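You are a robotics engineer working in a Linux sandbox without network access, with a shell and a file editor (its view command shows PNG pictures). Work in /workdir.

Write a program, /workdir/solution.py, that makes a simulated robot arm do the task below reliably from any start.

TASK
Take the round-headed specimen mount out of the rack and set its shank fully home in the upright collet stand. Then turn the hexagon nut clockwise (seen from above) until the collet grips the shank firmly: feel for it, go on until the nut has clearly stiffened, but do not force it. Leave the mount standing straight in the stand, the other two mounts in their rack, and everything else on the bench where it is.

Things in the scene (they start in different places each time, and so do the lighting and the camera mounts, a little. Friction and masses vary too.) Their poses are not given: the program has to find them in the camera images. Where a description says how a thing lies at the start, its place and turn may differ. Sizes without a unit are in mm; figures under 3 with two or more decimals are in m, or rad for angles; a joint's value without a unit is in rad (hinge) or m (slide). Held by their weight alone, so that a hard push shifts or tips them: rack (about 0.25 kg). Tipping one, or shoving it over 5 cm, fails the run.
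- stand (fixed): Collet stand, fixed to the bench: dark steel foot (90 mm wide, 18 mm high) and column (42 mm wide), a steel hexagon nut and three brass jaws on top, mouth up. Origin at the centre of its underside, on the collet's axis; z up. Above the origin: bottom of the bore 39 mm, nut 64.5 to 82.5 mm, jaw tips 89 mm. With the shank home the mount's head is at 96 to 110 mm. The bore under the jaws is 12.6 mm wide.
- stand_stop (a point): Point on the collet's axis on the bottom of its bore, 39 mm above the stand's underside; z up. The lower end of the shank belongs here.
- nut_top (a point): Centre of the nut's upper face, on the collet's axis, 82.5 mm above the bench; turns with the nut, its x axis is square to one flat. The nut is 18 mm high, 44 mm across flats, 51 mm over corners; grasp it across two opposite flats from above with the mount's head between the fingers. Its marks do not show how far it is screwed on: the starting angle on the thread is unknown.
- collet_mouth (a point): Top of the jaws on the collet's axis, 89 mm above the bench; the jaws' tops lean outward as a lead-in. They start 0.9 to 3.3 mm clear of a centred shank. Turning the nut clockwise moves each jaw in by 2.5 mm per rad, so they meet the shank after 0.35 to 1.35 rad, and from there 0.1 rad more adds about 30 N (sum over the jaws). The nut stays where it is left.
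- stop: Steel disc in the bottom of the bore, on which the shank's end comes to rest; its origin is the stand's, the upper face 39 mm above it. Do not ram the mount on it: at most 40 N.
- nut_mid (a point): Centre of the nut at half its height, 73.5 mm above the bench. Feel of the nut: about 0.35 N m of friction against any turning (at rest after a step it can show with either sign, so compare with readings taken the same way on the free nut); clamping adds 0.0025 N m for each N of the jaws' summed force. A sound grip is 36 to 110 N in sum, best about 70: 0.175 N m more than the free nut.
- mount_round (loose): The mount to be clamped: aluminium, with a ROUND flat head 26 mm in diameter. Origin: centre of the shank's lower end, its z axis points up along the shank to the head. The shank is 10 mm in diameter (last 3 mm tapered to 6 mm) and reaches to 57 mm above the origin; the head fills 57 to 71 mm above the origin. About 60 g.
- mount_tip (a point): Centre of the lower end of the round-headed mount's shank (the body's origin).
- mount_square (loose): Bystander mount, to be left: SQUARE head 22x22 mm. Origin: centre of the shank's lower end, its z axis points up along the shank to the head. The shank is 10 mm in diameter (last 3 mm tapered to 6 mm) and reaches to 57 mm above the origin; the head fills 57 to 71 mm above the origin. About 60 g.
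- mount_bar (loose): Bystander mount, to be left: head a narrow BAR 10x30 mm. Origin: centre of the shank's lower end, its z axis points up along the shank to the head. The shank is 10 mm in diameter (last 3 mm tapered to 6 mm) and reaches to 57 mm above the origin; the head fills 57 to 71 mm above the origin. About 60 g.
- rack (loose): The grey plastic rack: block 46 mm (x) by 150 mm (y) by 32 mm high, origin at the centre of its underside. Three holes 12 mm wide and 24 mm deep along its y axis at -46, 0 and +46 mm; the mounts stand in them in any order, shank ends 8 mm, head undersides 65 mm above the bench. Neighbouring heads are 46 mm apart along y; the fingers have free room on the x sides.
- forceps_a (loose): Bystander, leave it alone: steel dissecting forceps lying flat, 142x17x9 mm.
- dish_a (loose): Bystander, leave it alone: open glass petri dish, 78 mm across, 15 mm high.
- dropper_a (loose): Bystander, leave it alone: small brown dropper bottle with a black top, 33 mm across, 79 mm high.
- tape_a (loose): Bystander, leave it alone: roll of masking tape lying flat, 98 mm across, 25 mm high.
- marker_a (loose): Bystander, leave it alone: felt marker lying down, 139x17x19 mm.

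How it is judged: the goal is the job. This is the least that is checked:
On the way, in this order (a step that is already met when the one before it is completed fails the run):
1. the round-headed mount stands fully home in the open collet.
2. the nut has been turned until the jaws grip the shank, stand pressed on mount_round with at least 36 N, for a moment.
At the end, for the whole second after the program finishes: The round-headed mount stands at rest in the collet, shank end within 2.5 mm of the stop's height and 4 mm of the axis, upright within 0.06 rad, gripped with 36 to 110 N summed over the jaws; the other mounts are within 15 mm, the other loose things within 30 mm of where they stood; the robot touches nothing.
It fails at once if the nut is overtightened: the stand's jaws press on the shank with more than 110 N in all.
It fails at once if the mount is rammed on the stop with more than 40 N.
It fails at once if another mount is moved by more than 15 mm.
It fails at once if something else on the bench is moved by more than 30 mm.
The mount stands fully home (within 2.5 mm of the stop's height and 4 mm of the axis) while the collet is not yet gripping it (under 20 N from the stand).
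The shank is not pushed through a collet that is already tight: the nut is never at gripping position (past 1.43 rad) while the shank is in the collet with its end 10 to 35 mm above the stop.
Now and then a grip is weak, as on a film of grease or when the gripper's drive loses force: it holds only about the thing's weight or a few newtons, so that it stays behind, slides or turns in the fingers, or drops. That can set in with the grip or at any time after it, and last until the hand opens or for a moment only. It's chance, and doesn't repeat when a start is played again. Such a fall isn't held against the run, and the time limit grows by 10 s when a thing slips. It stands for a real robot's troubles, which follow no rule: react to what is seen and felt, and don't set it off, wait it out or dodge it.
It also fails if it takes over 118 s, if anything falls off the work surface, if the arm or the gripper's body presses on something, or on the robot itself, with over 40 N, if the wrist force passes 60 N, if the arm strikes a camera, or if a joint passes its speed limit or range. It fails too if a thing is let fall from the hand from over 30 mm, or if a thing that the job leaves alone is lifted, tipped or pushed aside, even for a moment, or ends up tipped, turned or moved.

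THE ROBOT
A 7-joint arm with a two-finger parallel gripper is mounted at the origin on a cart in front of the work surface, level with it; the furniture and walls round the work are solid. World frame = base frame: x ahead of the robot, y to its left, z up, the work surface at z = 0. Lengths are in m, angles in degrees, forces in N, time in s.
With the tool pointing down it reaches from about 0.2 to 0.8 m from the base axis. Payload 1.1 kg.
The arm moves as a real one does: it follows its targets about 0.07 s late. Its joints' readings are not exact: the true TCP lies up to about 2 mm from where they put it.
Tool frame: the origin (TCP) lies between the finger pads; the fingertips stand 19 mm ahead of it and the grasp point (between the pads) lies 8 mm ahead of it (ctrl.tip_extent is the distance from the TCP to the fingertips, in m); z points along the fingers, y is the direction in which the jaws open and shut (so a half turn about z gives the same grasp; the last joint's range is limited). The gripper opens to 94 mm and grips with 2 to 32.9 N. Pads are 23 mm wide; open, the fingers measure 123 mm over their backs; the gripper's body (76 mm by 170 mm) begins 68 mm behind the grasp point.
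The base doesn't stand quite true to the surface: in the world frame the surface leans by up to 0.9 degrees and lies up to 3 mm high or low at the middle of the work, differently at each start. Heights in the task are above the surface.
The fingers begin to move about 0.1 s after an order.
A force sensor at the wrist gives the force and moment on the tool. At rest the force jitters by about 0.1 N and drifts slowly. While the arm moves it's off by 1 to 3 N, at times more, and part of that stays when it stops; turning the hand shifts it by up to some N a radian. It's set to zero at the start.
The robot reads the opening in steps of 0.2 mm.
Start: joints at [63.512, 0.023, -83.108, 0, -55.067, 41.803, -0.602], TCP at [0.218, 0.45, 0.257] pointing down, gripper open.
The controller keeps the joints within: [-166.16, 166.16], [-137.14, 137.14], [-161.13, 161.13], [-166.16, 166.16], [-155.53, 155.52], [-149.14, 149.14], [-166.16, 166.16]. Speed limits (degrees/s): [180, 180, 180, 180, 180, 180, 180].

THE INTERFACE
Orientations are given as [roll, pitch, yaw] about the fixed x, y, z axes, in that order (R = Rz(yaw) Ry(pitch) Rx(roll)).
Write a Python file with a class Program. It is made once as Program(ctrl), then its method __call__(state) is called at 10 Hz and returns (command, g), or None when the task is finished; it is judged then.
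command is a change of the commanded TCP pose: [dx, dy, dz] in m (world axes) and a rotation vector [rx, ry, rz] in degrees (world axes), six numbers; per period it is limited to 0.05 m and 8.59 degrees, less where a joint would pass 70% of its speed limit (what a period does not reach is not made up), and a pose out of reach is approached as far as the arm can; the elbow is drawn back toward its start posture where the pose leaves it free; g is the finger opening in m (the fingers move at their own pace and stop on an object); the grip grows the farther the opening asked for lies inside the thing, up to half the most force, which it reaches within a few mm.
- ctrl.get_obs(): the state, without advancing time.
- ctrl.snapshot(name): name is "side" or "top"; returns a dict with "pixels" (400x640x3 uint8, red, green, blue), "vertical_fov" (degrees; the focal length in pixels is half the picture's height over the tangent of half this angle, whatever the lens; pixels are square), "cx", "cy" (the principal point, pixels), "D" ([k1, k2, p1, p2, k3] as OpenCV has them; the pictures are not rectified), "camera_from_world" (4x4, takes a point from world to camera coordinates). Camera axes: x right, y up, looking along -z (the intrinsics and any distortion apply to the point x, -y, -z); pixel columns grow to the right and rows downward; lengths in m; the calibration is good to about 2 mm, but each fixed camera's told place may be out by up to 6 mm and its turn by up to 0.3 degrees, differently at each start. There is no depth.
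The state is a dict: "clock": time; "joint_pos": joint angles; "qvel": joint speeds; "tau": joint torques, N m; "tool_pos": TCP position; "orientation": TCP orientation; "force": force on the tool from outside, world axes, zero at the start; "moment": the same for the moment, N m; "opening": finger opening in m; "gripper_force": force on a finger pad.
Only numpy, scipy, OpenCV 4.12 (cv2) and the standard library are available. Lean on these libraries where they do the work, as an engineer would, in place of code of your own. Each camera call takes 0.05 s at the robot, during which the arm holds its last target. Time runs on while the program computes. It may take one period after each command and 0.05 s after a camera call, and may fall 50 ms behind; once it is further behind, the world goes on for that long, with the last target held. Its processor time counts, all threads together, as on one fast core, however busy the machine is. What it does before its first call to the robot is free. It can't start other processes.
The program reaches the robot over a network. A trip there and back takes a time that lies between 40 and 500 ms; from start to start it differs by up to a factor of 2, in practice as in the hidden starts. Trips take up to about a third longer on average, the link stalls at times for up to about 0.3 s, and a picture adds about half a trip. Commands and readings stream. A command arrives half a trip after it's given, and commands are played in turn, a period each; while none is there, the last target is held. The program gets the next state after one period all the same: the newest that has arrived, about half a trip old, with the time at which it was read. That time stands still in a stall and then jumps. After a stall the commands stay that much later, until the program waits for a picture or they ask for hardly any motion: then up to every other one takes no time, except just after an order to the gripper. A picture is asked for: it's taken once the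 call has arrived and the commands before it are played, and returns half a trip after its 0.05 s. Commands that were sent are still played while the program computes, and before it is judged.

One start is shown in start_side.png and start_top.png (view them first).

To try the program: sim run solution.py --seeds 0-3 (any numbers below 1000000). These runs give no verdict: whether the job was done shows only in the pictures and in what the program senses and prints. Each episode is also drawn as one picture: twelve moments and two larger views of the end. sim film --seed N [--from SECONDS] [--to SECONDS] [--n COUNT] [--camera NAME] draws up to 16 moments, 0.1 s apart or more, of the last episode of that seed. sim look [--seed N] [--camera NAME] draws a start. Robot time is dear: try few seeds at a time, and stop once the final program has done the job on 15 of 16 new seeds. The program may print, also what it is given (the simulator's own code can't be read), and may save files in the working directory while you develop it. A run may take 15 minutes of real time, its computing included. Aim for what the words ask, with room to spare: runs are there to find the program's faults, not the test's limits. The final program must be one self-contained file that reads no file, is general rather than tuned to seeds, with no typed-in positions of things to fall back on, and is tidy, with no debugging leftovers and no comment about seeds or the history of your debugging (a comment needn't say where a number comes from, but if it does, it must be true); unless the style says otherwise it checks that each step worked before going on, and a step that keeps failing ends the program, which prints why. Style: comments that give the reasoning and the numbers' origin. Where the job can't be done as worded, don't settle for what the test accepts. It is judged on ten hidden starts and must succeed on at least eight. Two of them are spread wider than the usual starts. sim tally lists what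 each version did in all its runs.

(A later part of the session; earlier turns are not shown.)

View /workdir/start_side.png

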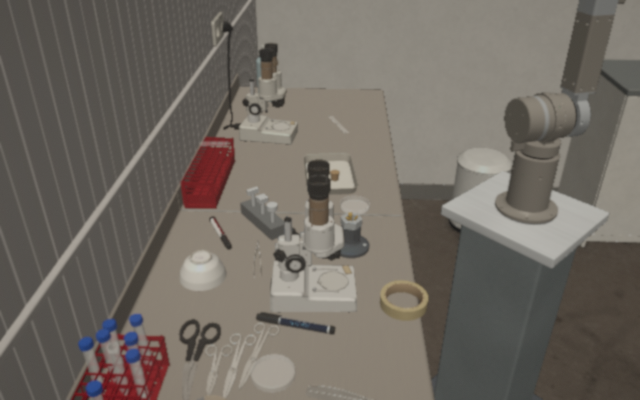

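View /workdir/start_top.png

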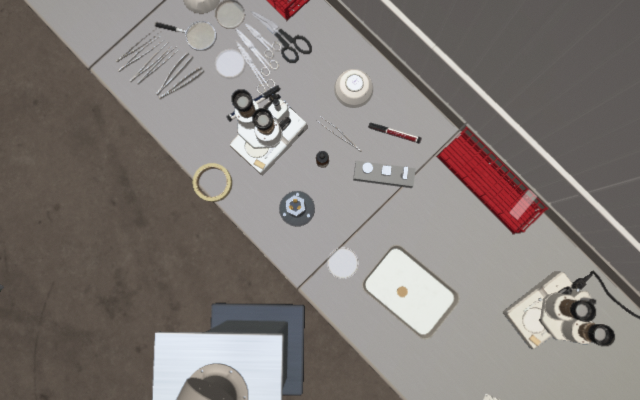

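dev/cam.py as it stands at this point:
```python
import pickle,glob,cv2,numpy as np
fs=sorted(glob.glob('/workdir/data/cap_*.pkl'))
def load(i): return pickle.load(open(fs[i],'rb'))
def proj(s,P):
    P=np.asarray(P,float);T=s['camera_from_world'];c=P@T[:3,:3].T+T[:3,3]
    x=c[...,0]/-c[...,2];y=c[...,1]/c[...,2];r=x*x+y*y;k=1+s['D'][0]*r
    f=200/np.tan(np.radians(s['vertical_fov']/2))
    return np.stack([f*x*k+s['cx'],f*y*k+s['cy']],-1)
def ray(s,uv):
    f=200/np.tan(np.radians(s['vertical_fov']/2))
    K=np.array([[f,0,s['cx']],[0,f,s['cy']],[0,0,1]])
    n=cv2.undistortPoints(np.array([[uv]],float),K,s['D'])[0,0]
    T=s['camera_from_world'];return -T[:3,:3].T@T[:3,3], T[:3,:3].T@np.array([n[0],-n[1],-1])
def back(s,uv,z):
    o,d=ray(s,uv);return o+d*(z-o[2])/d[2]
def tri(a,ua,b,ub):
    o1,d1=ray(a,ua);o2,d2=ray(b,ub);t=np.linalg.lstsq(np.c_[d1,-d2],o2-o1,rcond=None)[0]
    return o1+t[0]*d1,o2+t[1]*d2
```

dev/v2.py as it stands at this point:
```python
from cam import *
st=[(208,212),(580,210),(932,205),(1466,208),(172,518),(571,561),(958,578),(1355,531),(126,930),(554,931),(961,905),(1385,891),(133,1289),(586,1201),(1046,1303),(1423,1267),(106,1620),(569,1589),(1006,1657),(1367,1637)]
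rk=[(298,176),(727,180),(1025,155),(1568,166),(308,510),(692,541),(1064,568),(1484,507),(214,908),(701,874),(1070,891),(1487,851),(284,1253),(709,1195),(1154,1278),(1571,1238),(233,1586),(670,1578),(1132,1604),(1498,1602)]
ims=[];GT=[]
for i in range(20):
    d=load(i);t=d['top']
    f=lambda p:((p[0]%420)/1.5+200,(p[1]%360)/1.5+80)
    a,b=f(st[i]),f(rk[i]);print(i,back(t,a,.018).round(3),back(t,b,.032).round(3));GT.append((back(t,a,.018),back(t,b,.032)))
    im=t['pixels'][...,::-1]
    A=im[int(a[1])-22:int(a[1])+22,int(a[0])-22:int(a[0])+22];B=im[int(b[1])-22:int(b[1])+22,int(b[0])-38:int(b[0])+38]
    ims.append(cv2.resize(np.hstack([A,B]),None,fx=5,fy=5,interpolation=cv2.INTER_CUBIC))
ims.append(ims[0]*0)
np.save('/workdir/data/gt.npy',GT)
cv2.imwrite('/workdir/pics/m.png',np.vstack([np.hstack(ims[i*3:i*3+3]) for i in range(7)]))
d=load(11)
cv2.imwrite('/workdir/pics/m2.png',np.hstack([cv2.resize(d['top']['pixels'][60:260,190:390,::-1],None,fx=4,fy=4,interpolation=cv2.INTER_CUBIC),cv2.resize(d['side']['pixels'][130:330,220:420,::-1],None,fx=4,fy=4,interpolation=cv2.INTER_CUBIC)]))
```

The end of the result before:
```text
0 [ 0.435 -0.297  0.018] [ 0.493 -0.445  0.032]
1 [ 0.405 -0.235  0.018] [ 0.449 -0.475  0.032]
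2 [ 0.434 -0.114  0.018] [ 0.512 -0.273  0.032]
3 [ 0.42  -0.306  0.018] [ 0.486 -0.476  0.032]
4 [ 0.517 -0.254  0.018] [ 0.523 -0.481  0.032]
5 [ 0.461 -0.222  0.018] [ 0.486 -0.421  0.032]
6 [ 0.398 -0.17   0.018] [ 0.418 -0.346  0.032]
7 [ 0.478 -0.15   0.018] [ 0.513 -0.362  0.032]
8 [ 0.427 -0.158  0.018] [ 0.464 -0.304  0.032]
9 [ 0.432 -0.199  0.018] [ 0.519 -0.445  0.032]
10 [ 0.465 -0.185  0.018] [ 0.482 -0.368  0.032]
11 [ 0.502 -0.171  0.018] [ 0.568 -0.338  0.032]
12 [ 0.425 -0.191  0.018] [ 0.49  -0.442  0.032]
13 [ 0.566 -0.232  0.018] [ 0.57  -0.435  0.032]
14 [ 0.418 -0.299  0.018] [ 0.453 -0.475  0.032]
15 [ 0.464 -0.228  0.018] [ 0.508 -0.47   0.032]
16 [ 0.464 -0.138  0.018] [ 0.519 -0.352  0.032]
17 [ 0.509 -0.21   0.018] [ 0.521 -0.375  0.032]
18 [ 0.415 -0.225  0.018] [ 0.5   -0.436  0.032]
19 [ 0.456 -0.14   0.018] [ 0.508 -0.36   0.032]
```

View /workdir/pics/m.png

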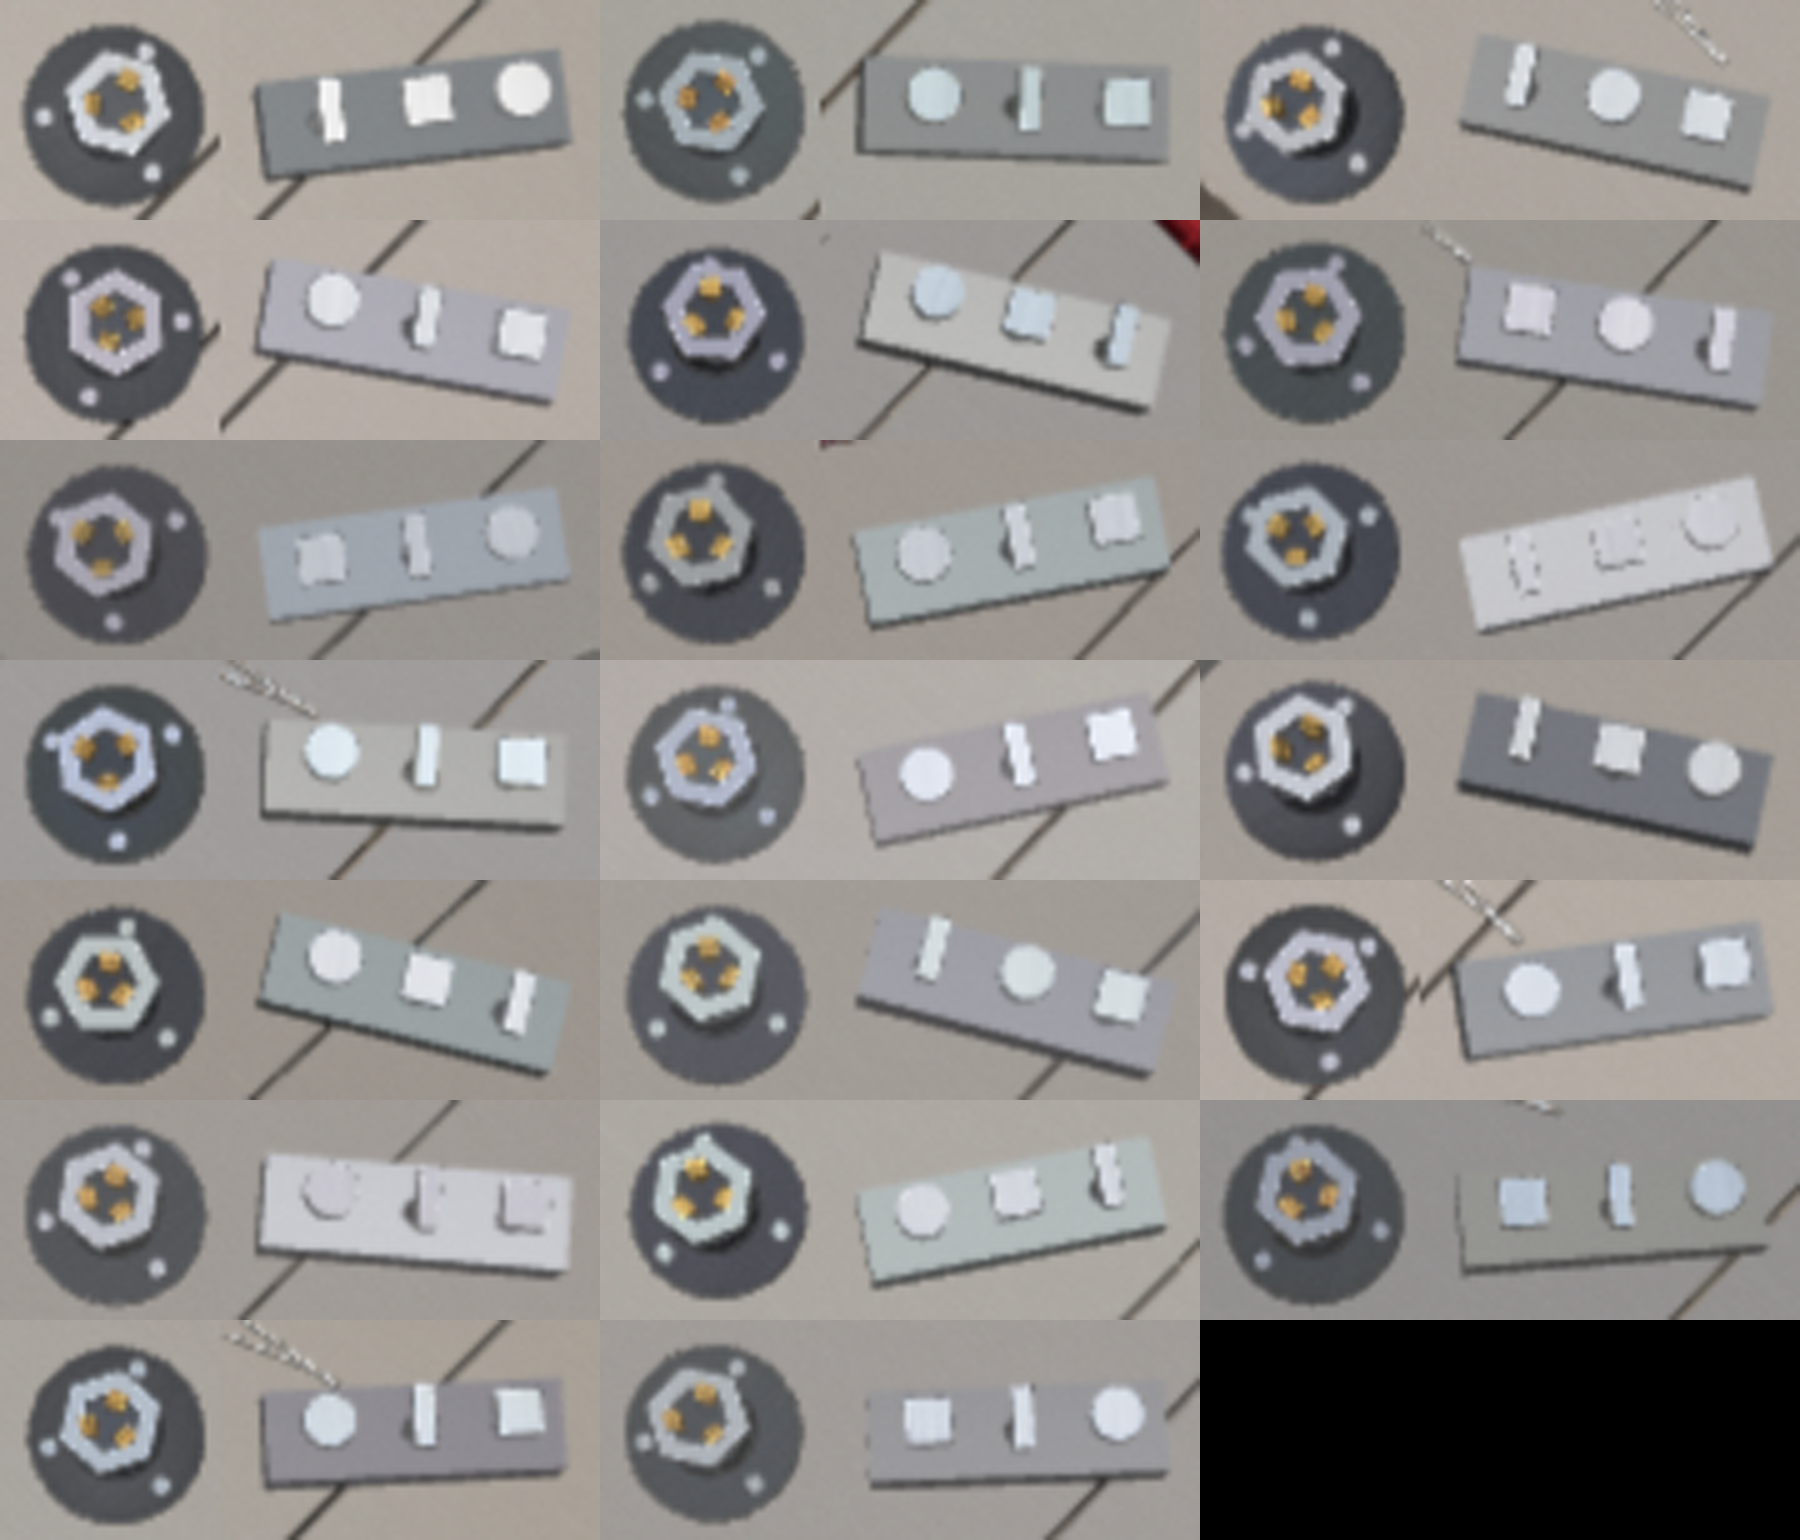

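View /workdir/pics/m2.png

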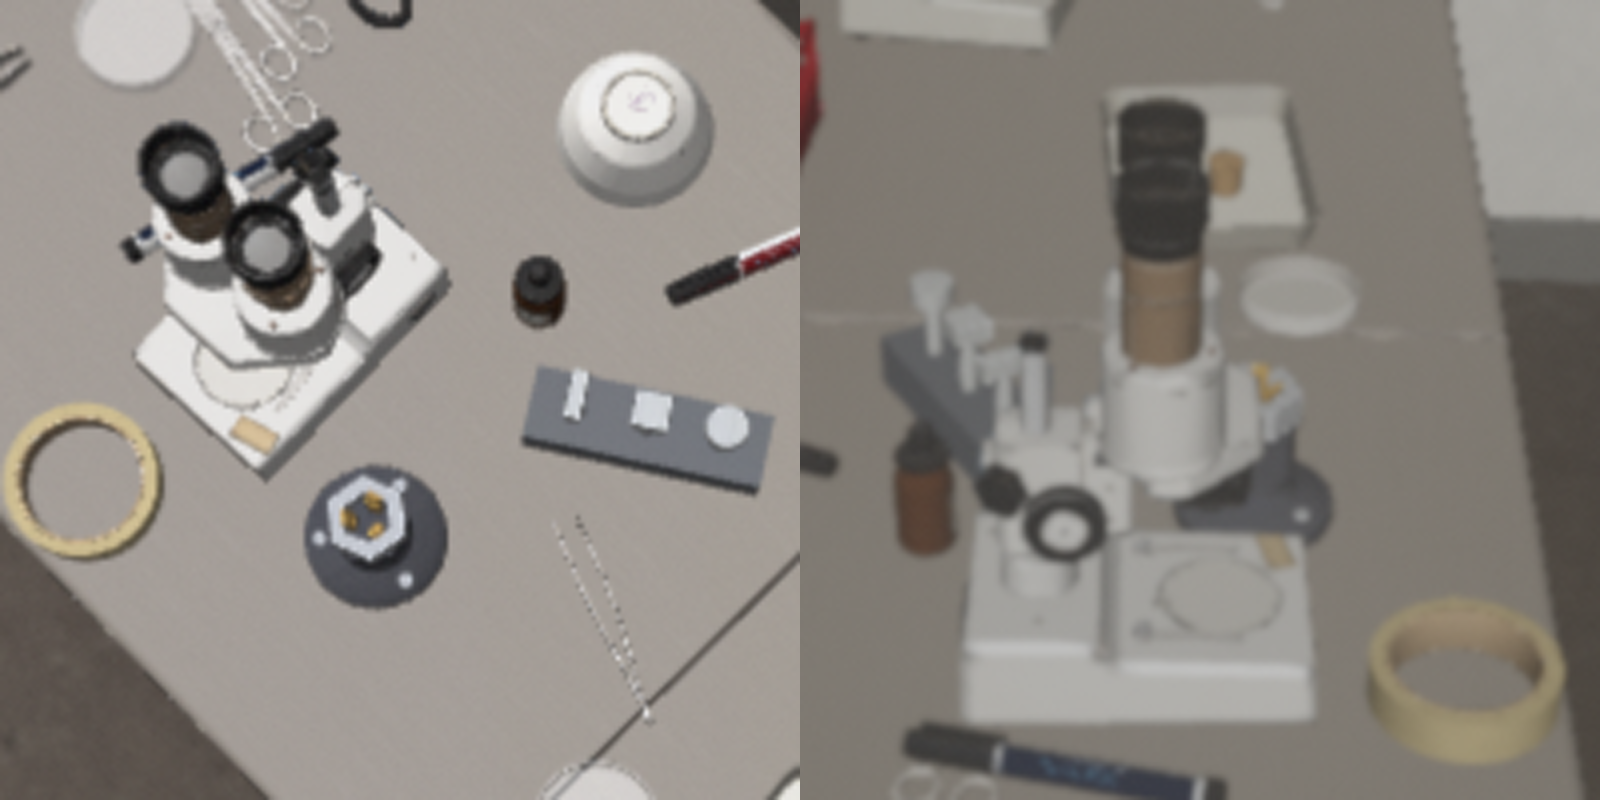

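```bash
cd /workdir; cat > dev/v3.py <<'E'
from cam import *
d=load(11);t,s=d['top'],d['side']
T=lambda x,y:(190+x/4-.4,60+y/4-.4);S=lambda x,y:(220+(x-800)/4-.4,130+y/4-.4)
for n,a,b in [('eye1',(266,243),(1160,118)),('eye2',(182,165),(1161,178)),('corner',(265,465),(1305,538)),('corner2',(137,355),(1312,668)),('corner3',(447,268),(975,535)),('post',(315,160),(1033,342)),('jaws',(366,515),(1265,380))]:
    print(n,np.round(tri(t,T(*a),s,S(*b)),3))
for z in (.2,.23,.26):
  print(z,[back(t,T(*p),z).round(3) for p in [(340,310),(290,365),(240,365),(330,340)]])
# ortho views
for i in (11,2):
    t=load(i)['top'];print(back(t,(256,120),.33))
E
python3 dev/v3.py
```

```text
eye1 [[ 0.61  -0.132  0.288]
 [ 0.62  -0.141  0.289]]
eye2 [[ 0.651 -0.088  0.288]
 [ 0.659 -0.097  0.29 ]]
corner [[ 0.545 -0.103  0.03 ]
 [ 0.548 -0.107  0.031]]
corner2 [[ 0.613 -0.022  0.031]
 [ 0.621 -0.03   0.031]]
corner3 [[ 0.67  -0.213  0.033]
 [ 0.679 -0.221  0.035]]
post [[ 0.686 -0.146  0.192]
 [ 0.691 -0.151  0.193]]
jaws [[ 0.506 -0.17   0.08 ]
 [ 0.511 -0.176  0.081]]
0.2 [array([ 0.599, -0.162,  0.2  ]), array([ 0.568, -0.136,  0.2  ]), array([ 0.568, -0.109,  0.2  ]), array([ 0.582, -0.157,  0.2  ])]
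0.23 [array([ 0.591, -0.165,  0.23 ]), array([ 0.561, -0.139,  0.23 ]), array([ 0.561, -0.113,  0.23 ]), array([ 0.575, -0.16 ,  0.23 ])]
0.26 [array([ 0.583, -0.168,  0.26 ]), array([ 0.554, -0.143,  0.26 ]), array([ 0.554, -0.117,  0.26 ]), array([ 0.567, -0.163,  0.26 ])]
[ 0.59883833 -0.13712605  0.33      ]
[ 0.59949138 -0.14697166  0.33      ]
```

```bash
cd /workdir; cat > dev/vision.py <<'E'
import itertools

import cv2
import numpy as np
from scipy.optimize import least_squares
from scipy.spatial.transform import Rotation
from scipy.special import ndtr

MM = 1e-3

# Sizes from the task description; heights are above the bench.
FOOT_RADIUS, FOOT_TOP = 45 * MM, 18 * MM
COLUMN_RADIUS = 21 * MM
NUT_FLATS, NUT_BOTTOM, NUT_TOP = 44 * MM, 64.5 * MM, 82.5 * MM
JAW_TOP, STOP_TOP = 89 * MM, 39 * MM
RACK_HALF, RACK_TOP = (23 * MM, 75 * MM), 32 * MM
RACK_HOLES = (-46 * MM, 0.0, 46 * MM)
HEAD_BOTTOM, HEAD_TOP = 65 * MM, 79 * MM      # of a mount standing in the rack
HEAD_DIAMETER, SHANK_RADIUS, SHANK_LENGTH = 26 * MM, 5 * MM, 57 * MM
REACH = (0.2, 0.8)


class Failure(Exception):
    """A step could not be done; the message says why."""


def unit(angle):
    return np.array([np.cos(angle), np.sin(angle)])


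def local(points, origin, angle):
    """World xy points in the frame with the given origin and turn."""
    c, s = unit(angle)
    return (points - origin) @ np.array([[c, -s], [s, c]])


def wrap(angle, period):
    return (angle + period / 2) % period - period / 2


# ---------------------------------------------------------------- vision

# Outlines as signed distances (negative inside), centred on the origin.
def disc(radius):
    return lambda p: np.hypot(p[..., 0], p[..., 1]) - radius


def box(half_x, half_y):
    return lambda p: np.maximum(np.abs(p[..., 0]) - half_x, np.abs(p[..., 1]) - half_y)


def hexagon(flats):
    normals = unit(np.radians([0, 60, 120]))
    return lambda p: np.abs(p @ normals).max(-1) - flats / 2


HEADS = {"round": disc(HEAD_DIAMETER / 2), "square": box(11 * MM, 11 * MM),
         "bar": box(15 * MM, 5 * MM)}


class View:
    """One picture with its calibration."""

    CELL = 2.5 * MM     # of the plan views: about one pixel of the top camera on the bench
    PLAN = np.stack(np.meshgrid(np.arange(0.0, REACH[1] + 0.1, CELL),
                                np.arange(-REACH[1], REACH[1], CELL), indexing="ij"), -1)

    def __init__(self, shot):
        self.image = shot["pixels"].astype(np.float32)
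        focal = self.image.shape[0] / 2 / np.tan(np.radians(shot["vertical_fov"]) / 2)
        self.K = np.array([[focal, 0, shot["cx"]], [0, focal, shot["cy"]], [0, 0, 1]])
        self.D = np.asarray(shot["D"], float)
        pose = np.diag([1.0, -1, -1]) @ np.asarray(shot["camera_from_world"])[:3]  # OpenCV's axes
        self.R, self.t = pose[:, :3], pose[:, 3]
        self.eye = -self.R.T @ self.t
        h, w = self.image.shape[:2]
        self.margin = (w // 2, h // 2)
        self.flat = cv2.remap(self.image, *cv2.initUndistortRectifyMap(
            self.K, self.D, None, self.K, (w, h), cv2.CV_32FC1), cv2.INTER_LINEAR,
            borderMode=cv2.BORDER_REPLICATE)

    def project(self, xy, z):
        points = np.c_[np.reshape(xy, (-1, 2)), np.broadcast_to(z, np.size(xy) // 2)]
        return cv2.projectPoints(points, cv2.Rodrigues(self.R)[0], self.t, self.K, self.D)[0][:, 0]

    def plan(self, z):
        """The picture laid on the level plane at height z, indexed like PLAN."""
        x0, y0 = self.PLAN[0, 0]
        cell_to_world = np.array([[0, self.CELL, x0], [self.CELL, 0, y0], [0, 0, z], [0, 0, 1]])
        H = self.K @ np.c_[self.R, self.t] @ cell_to_world
        return cv2.warpPerspective(self.flat, H, self.PLAN.shape[1::-1],
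                                   flags=cv2.INTER_LINEAR | cv2.WARP_INVERSE_MAP,
                                   borderMode=cv2.BORDER_REPLICATE)


class Patch:
    """The pixels round a thing, for fitting a drawing of the thing to them.

    The thing is drawn as a stack of layers of one colour each. The colours change with the
    light, so they are solved for (linearly) at every trial pose and only the shapes count.
    """

    BLUR = 1.5 * MM     # softness of an edge in the pictures, about 0.6 pixel

    def __init__(self, view, origin, angle, outline, z):
        h, w = view.image.shape[:2]
        u, v = view.project(origin, z)[0].astype(int)
        us, vs = np.meshgrid(np.arange(max(u - 50, 0), min(u + 50, w)),
                             np.arange(max(v - 50, 0), min(v + 50, h)))
        pixels = np.c_[us.ravel(), vs.ravel()]
        rays = cv2.undistortPoints(pixels[:, None].astype(float), view.K, view.D)[:, 0]
        rays = np.c_[rays, np.ones(len(rays))] @ view.R
        self.eye, self.slope = view.eye, rays[:, :2] / rays[:, 2:]
        keep = outline(local(self.at(z), origin, angle)) < 0
        self.slope = self.slope[keep]
        self.colours = view.image[pixels[keep, 1], pixels[keep, 0]].astype(float)
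        self.pixels = pixels[keep]

    def at(self, z):
        return self.eye[:2] + self.slope * (z - self.eye[2])

    def cover(self, outline, origin, angle, *heights):
        """Share of each pixel covered by the outline, swept through the given heights."""
        distance = np.min([outline(local(self.at(z), origin, angle)) for z in heights], 0)
        return ndtr(-distance / self.BLUR)

    def misfit(self, layers):
        """Colour error per pixel of the best colouring of the layers (lowest layer first)."""
        shares, free = [], np.ones(len(self.colours))
        for layer in layers[::-1]:
            shares.append(free * layer)
            free = free * (1 - layer)
        A = np.array(shares + [free]).T
        normal = A.T @ A + 1e-6 * np.eye(A.shape[1])
        self.model = A @ np.linalg.solve(normal, A.T @ self.colours)
        return (self.model - self.colours).ravel()

    def fit(self, draw, start, scale):
        """Best parameters of draw(), and the share of the patch's contrast they leave over."""
        result = least_squares(lambda q: self.misfit(draw(start + q * scale)), np.zeros(len(start)),
                               loss="soft_l1", f_scale=10, diff_step=None, ftol=1e-4, max_nfev=15)
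        blank = (self.colours - np.median(self.colours, 0)) / 10
        self.misfit(draw(start + result.x * scale))
        return start + result.x * scale, result.cost / (100 * np.sum(np.sqrt(1 + blank ** 2) - 1))


def kernel_grid(radius):
    n = int(radius / View.CELL)
    steps = np.arange(-n, n + 1) * View.CELL
    return np.stack(np.meshgrid(steps, steps, indexing="ij"), -1)


def mean_over(image, mask):
    return cv2.filter2D(image, -1, (mask / mask.sum()).astype(np.float32))


def peaks(score, count):
    """Plan cells of the highest separate maxima within the arm's reach."""
    radius = np.linalg.norm(View.PLAN, axis=-1)
    top = (score == cv2.dilate(score, np.ones((15, 15)))) & (radius > REACH[0]) & (radius < REACH[1])
    cells = np.argwhere(top)
    return [tuple(c) for c in cells[np.argsort(-score[top])[:count]]]


def find_stand(view):
    """Axis of the stand and the direction square to one flat of the nut."""
    r = np.linalg.norm(kernel_grid(55 * MM), axis=-1)
    grey = np.log(view.plan(FOOT_TOP).mean(-1) + 10)
    dark_foot = (mean_over(grey, (r > 48 * MM) & (r < 55 * MM))
                 - mean_over(grey, (r > 35 * MM) & (r < 43 * MM)))
    jaws = view.plan(JAW_TOP)
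    yellow = (jaws[..., 0] - jaws[..., 2]) / (jaws.mean(-1) + 10)
    brass = mean_over(yellow, r < 14 * MM) - mean_over(yellow, (r > 17 * MM) & (r < 30 * MM))
    fits = []
    for cell in peaks(np.clip(dark_foot, 0, None) * np.clip(brass, 0, None), 3):
        centre = View.PLAN[cell]
        patch = Patch(view, centre, 0, disc(FOOT_RADIUS + 7 * MM), FOOT_TOP)

        def draw(q, patch=patch):
            axis, nut, stand = q[:2], q[2], q[3]
            thirds = stand + np.radians([0, 120, 240])
            # Bolts, jaws and the nut's hole: sizes read off the pictures.
            return [patch.cover(disc(FOOT_RADIUS), axis, 0, 0, FOOT_TOP),
                    sum(patch.cover(disc(4 * MM), axis + 36 * MM * unit(a), 0, FOOT_TOP + 2 * MM) for a in thirds),
                    patch.cover(disc(COLUMN_RADIUS), axis, 0, FOOT_TOP, 40 * MM, NUT_BOTTOM),
                    patch.cover(hexagon(NUT_FLATS), axis, nut, NUT_BOTTOM, NUT_TOP),
                    patch.cover(hexagon(NUT_FLATS), axis, nut, NUT_TOP),
                    patch.cover(hexagon(29 * MM), axis, nut, NUT_TOP),
                    sum(patch.cover(box(4 * MM, 4 * MM), axis + 11 * MM * unit(a), a, JAW_TOP - 2 * MM) for a in thirds)]

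        start = np.r_[centre, 0, 0]
        for index, period in ((3, 120), (2, 60)):
            trials = np.tile(start, (8, 1))
            trials[:, index] = np.radians(np.arange(8) * period / 8)
            start = min(trials, key=lambda q: np.sum(patch.misfit(draw(q)) ** 2))
        fits.append(patch.fit(draw, start, np.array([MM, MM, 0.05, 0.05]))+(patch,))
    fits.sort(key=lambda f: f[1])
    return fits


def edge_field(image):
    """Edge strength (saturating at 1) and the same times cos and sin of twice its direction."""
    gx = cv2.Sobel(image, -1, 0, 1, scale=1 / 8)
    gy = cv2.Sobel(image, -1, 1, 0, scale=1 / 8)
    xx, yy, xy = (gx * gx).mean(-1), (gy * gy).mean(-1), (gx * gy).mean(-1)
    total = xx + yy + 2.5 ** 2      # a slope of 2.5 grey levels per cell counts half
    return (xx + yy) / total, (xx - yy) / total, 2 * xy / total


def outline_score(field, distance):
    """How well the edges follow an outline, given as a kernel of signed distances."""
    nx, ny = np.gradient(distance)
    turn = 2 * np.arctan2(ny, nx)
    weight = np.exp(-0.5 * (distance / (2 * MM)) ** 2)
    weight /= weight.sum()
    return sum(cv2.filter2D(f, -1, (weight * g(turn)).astype(np.float32))
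               for f, g in ((field[1], np.cos), (field[2], np.sin)))


def find_rack(view):
    """Rack pose and the head shapes in its holes."""
    low, high = edge_field(view.plan(RACK_TOP)), edge_field(view.plan(HEAD_TOP))
    grid = kernel_grid(88 * MM)
    angles = np.radians(np.arange(-90, 90, 5))
    scores = []
    for angle in angles:
        p = local(grid, 0, angle)
        block = box(*RACK_HALF)(p)
        heads = np.min([disc(12 * MM)(p - (0, y)) for y in RACK_HOLES], 0)
        scores.append(outline_score(low, block) + outline_score(high, heads)
                      - mean_over(low[0], (block > 8 * MM) & (block < 13 * MM)))
    scores = np.array(scores)
    fits = []
    for cell in peaks(scores.max(0), 4):
        pose = np.r_[View.PLAN[cell], angles[scores[:, cell[0], cell[1]].argmax()]]
        patch = Patch(view, pose[:2], pose[2], box(*np.add(RACK_HALF, 11 * MM)), RACK_TOP)
        fits.append(patch.fit(lambda q: draw_rack(patch, q, ["round"] * 3), pose,
                              np.array([MM, MM, 0.02])) + (patch, scores.max(0)[cell]))
    fits.sort(key=lambda f: f[1])
    pose, _, patch, _ = fits[0]
    orders = []
    for order in itertools.permutations(HEADS):
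        orders.append(patch.fit(lambda q: draw_rack(patch, q, order), pose, np.array([MM, MM, 0.02])) + (order, patch.model.copy()))
    orders.sort(key=lambda f: f[1])
    return fits, orders


def draw_rack(patch, pose, order):
    centre, angle = pose[:2], pose[2]
    holes = [centre + y * unit(angle + np.pi / 2) for y in RACK_HOLES]
    heads = [(HEADS[name], hole) for name, hole in zip(order, holes)]
    return [patch.cover(box(*RACK_HALF), centre, angle, 0, RACK_TOP),
            patch.cover(box(*RACK_HALF), centre, angle, RACK_TOP),
            sum(patch.cover(disc(SHANK_RADIUS), hole, 0, RACK_TOP, 50 * MM) for hole in holes),
            sum(patch.cover(head, hole, angle, HEAD_BOTTOM, HEAD_TOP) for head, hole in heads),
            sum(patch.cover(head, hole, angle, HEAD_TOP) for head, hole in heads)]
E
cat > dev/tv.py <<'E'
from cam import load,fs
from vision import *
import time
GT=np.load('/workdir/data/gt.npy')
ims=[]
def show(p,m):
    im=np.zeros((44,80,3));q=p.pixels-p.pixels.mean(0).astype(int)+(40,22);k=(q[:,0]>=0)&(q[:,0]<80)&(q[:,1]>=0)&(q[:,1]<44)
    im[q[k,1],q[k,0]]=m[k];return im
for i in range(len(fs)):
    t0=time.process_time();v=View(load(i)['top']);s=find_stand(v);t1=time.process_time();f,o=find_rack(v);t2=time.process_time()
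    print(i,((s[0][0][:2]-GT[i,0,:2])*1e3).round(1),[round(x[1],2) for x in s],((o[0][0][:2]-GT[i,1,:2])*1e3).round(1),[(round(x[1],2),round(float(x[3]),2)) for x in f],[(''.join(n[0] for n in x[2]),round(x[1],3)) for x in o[:4]],round(t1-t0,2),round(t2-t1,2))
    ims.append(np.hstack([show(s[0][2],s[0][2].colours)[:,18:62],show(s[0][2],s[0][2].model)[:,18:62],show(f[0][2],f[0][2].colours),show(f[0][2],o[0][3])]))
cv2.imwrite('/workdir/pics/m.png',cv2.resize(np.hstack([np.vstack(ims[:10]),np.vstack(ims[10:20])])[...,::-1].clip(0,255).astype('u1'),None,fx=4,fy=4,interpolation=0))
E
OMP_NUM_THREADS=1 python3 dev/tv.py
```

View /workdir/pics/m.png

```text
0 [-0.1  0.4] [np.float64(0.18), np.float64(0.25), np.float64(0.75)] [1.  0.3] [(np.float64(0.28), 1.11), (np.float64(0.57), 0.74), (np.float64(0.8), 0.5), (np.float64(0.89), 0.6)] [('rsb', np.float64(0.112)), ('srb', np.float64(0.167)), ('bsr', np.float64(0.386)), ('rbs', np.float64(0.393))] 1.11 6.46
1 [1.5 0.5] [np.float64(0.13), np.float64(0.27), np.float64(0.77)] [ 2.3 -0.2] [(np.float64(0.36), 1.09), (np.float64(0.65), 0.41), (np.float64(0.66), 0.42), (np.float64(0.73), 0.53)] [('sbr', np.float64(0.182)), ('rbs', np.float64(0.215)), ('srb', np.float64(0.45)), ('rsb', np.float64(0.465))] 1.11 7.01
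2 [1.  0.8] [np.float64(0.12), np.float64(0.74), np.float64(1.0)] [-286.8 -186.6] [(np.float64(0.25), 0.44), (np.float64(0.31), 1.13), (np.float64(0.63), 0.67), (np.float64(0.71), 0.53)] [('rsb', np.float64(0.246)), ('srb', np.float64(0.246)), ('bsr', np.float64(0.246)), ('sbr', np.float64(0.246))] 1.07 6.15
3 [1.2 0.1] [np.float64(0.13), np.float64(0.26), np.float64(0.76)] [ 3.6 -0.5] [(np.float64(0.34), 1.0), (np.float64(0.66), 0.46), (np.float64(0.81), 0.46), (np.float64(0.82), 0.44)] [('sbr', np.float64(0.191)), ('rbs', np.float64(0.24)), ('srb', np.float64(0.423)), ('rsb', np.float64(0.443))] 1.13 6.11
4 [ 0.9 -0.6] [np.float64(0.13), np.float64(0.36), np.float64(0.77)] [ 1.8 -1.8] [(np.float64(0.16), 1.0), (np.float64(0.22), 0.42), (np.float64(0.58), 0.54), (np.float64(0.89), 0.42)] [('bsr', np.float64(0.097)), ('brs', np.float64(0.118)), ('rsb', np.float64(0.195)), ('srb', np.float64(0.209))] 1.06 6.37
5 [1.2 0.8] [np.float64(0.12), np.float64(0.51), np.float64(0.76)] [-211.5  -83. ] [(np.float64(0.2), 0.42), (np.float64(0.31), 1.06), (np.float64(0.64), 0.64), (np.float64(0.78), 0.55)] [('rsb', np.float64(0.198)), ('srb', np.float64(0.198)), ('bsr', np.float64(0.198)), ('sbr', np.float64(0.198))] 1.44 6.02
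6 [ 0.5 -0. ] [np.float64(0.12), np.float64(0.77), np.float64(0.87)] [-138.4 -166.1] [(np.float64(0.16), 0.41), (np.float64(0.26), 1.12), (np.float64(0.46), 0.4), (np.float64(0.52), 0.54)] [('srb', np.float64(0.158)), ('sbr', np.float64(0.158)), ('brs', np.float64(0.158)), ('rsb', np.float64(0.158))] 0.96 6.97
7 [0.5 0.4] [np.float64(0.1), np.float64(0.78), np.float64(0.95)] [1.7 0.3] [(np.float64(0.25), 1.15), (np.float64(0.56), 0.58), (np.float64(0.59), 0.46), (np.float64(0.95), 0.57)] [('sbr', np.float64(0.154)), ('rbs', np.float64(0.183)), ('srb', np.float64(0.293)), ('rsb', np.float64(0.305))] 1.11 6.35
8 [1.6 1.8] [np.float64(0.13), np.float64(0.26), np.float64(0.78)] [0.8 0.2] [(np.float64(0.13), 0.95), (np.float64(0.17), 0.5), (np.float64(0.19), 0.42), (np.float64(0.22), 0.39)] [('rsb', np.float64(0.119)), ('srb', np.float64(0.128)), ('rbs', np.float64(0.139)), ('sbr', np.float64(0.14))] 0.98 6.82
9 [2.  0.1] [np.float64(0.13), np.float64(0.25), np.float64(0.77)] [ 2.  -0.8] [(np.float64(0.25), 1.02), (np.float64(0.67), 0.42), (np.float64(0.79), 0.45), (np.float64(0.91), 0.53)] [('sbr', np.float64(0.136)), ('rbs', np.float64(0.176)), ('srb', np.float64(0.326)), ('rsb', np.float64(0.346))] 1.05 6.43
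10 [1.2 0.1] [np.float64(0.13), np.float64(0.5), np.float64(0.77)] [ 3.3 -0.3] [(np.float64(0.4), 1.01), (np.float64(0.79), 0.5), (np.float64(0.8), 0.49), (np.float64(1.03), 0.47)] [('sbr', np.float64(0.196)), ('rbs', np.float64(0.252)), ('srb', np.float64(0.509)), ('rsb', np.float64(0.537))] 1.11 6.58
11 [2.1 0.5] [np.float64(0.17), np.float64(0.49), np.float64(0.76)] [-354.8 -123.3] [(np.float64(0.16), 0.4), (np.float64(0.21), 1.05), (np.float64(0.25), 0.38), (np.float64(0.6), 0.57)] [('rsb', np.float64(0.161)), ('srb', np.float64(0.161)), ('bsr', np.float64(0.161)), ('sbr', np.float64(0.161))] 1.21 6.81
12 [-0.5  0.5] [np.float64(0.12), np.float64(0.5), np.float64(0.77)] [ 1.3 -0.9] [(np.float64(0.27), 1.06), (np.float64(0.63), 0.7), (np.float64(0.78), 0.44), (np.float64(1.03), 0.54)] [('bsr', np.float64(0.113)), ('brs', np.float64(0.159)), ('rsb', np.float64(0.36)), ('sbr', np.float64(0.374))] 1.26 6.85
13 [ 2.  -0.3] [np.float64(0.12), np.float64(0.77), np.float64(1.06)] [-281.   -70.7] [(np.float64(0.19), 0.42), (np.float64(0.26), 0.88), (np.float64(0.63), 0.56), (np.float64(0.77), 0.41)] [('srb', np.float64(0.192)), ('bsr', np.float64(0.192)), ('rsb', np.float64(0.192)), ('brs', np.float64(0.192))] 1.26 6.94
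14 [ 0.8 -0.5] [np.float64(0.13), np.float64(0.52), np.float64(0.76)] [ 2.1 -0.2] [(np.float64(0.38), 1.08), (np.float64(0.76), 0.49), (np.float64(0.77), 0.45), (np.float64(0.84), 0.45)] [('sbr', np.float64(0.183)), ('rbs', np.float64(0.244)), ('srb', np.float64(0.492)), ('bsr', np.float64(0.509))] 1.23 6.71
15 [ 1.6 -0.1] [np.float64(0.12), np.float64(0.51), np.float64(0.76)] [ 1.2 -1.6] [(np.float64(0.13), 0.84), (np.float64(0.2), 0.38), (np.float64(0.22), 0.42), (np.float64(0.67), 0.4)] [('sbr', np.float64(0.088)), ('rbs', np.float64(0.105)), ('srb', np.float64(0.147)), ('brs', np.float64(0.158))] 1.28 6.88
16 [2.1 0. ] [np.float64(0.15), np.float64(0.77), np.float64(1.01)] [-245.1 -163.8] [(np.float64(0.24), 0.41), (np.float64(0.27), 1.06), (np.float64(0.56), 0.42), (np.float64(0.61), 0.7)] [('bsr', np.float64(0.239)), ('brs', np.float64(0.239)), ('sbr', np.float64(0.239)), ('rbs', np.float64(0.239))] 1.21 6.92
17 [1.1 0.1] [np.float64(0.11), np.float64(0.48), np.float64(0.78)] [-247.4 -130. ] [(np.float64(0.17), 0.4), (np.float64(0.35), 0.79), (np.float64(0.87), 0.4), (np.float64(0.96), 0.51)] [('sbr', np.float64(0.174)), ('bsr', np.float64(0.174)), ('rbs', np.float64(0.174)), ('rsb', np.float64(0.174))] 1.17 6.24
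18 [ 0.6 -0.3] [np.float64(0.12), np.float64(0.5), np.float64(0.75)] [-276.9  -18.5] [(np.float64(0.26), 0.4), (np.float64(0.34), 0.96), (np.float64(0.46), 0.4), (np.float64(0.69), 0.42)] [('rsb', np.float64(0.261)), ('srb', np.float64(0.261)), ('bsr', np.float64(0.262)), ('sbr', np.float64(0.262))] 1.22 6.62
19 [1.1 0.7] [np.float64(0.11), np.float64(0.51), np.float64(0.77)] [ 0.8 -1.5] [(np.float64(0.36), 0.91), (np.float64(0.76), 0.43), (np.float64(0.82), 0.43), (np.float64(1.11), 0.42)] [('rbs', np.float64(0.174)), ('sbr', np.float64(0.227)), ('rsb', np.float64(0.46)), ('brs', np.float64(0.469))] 1.16 6.37
```

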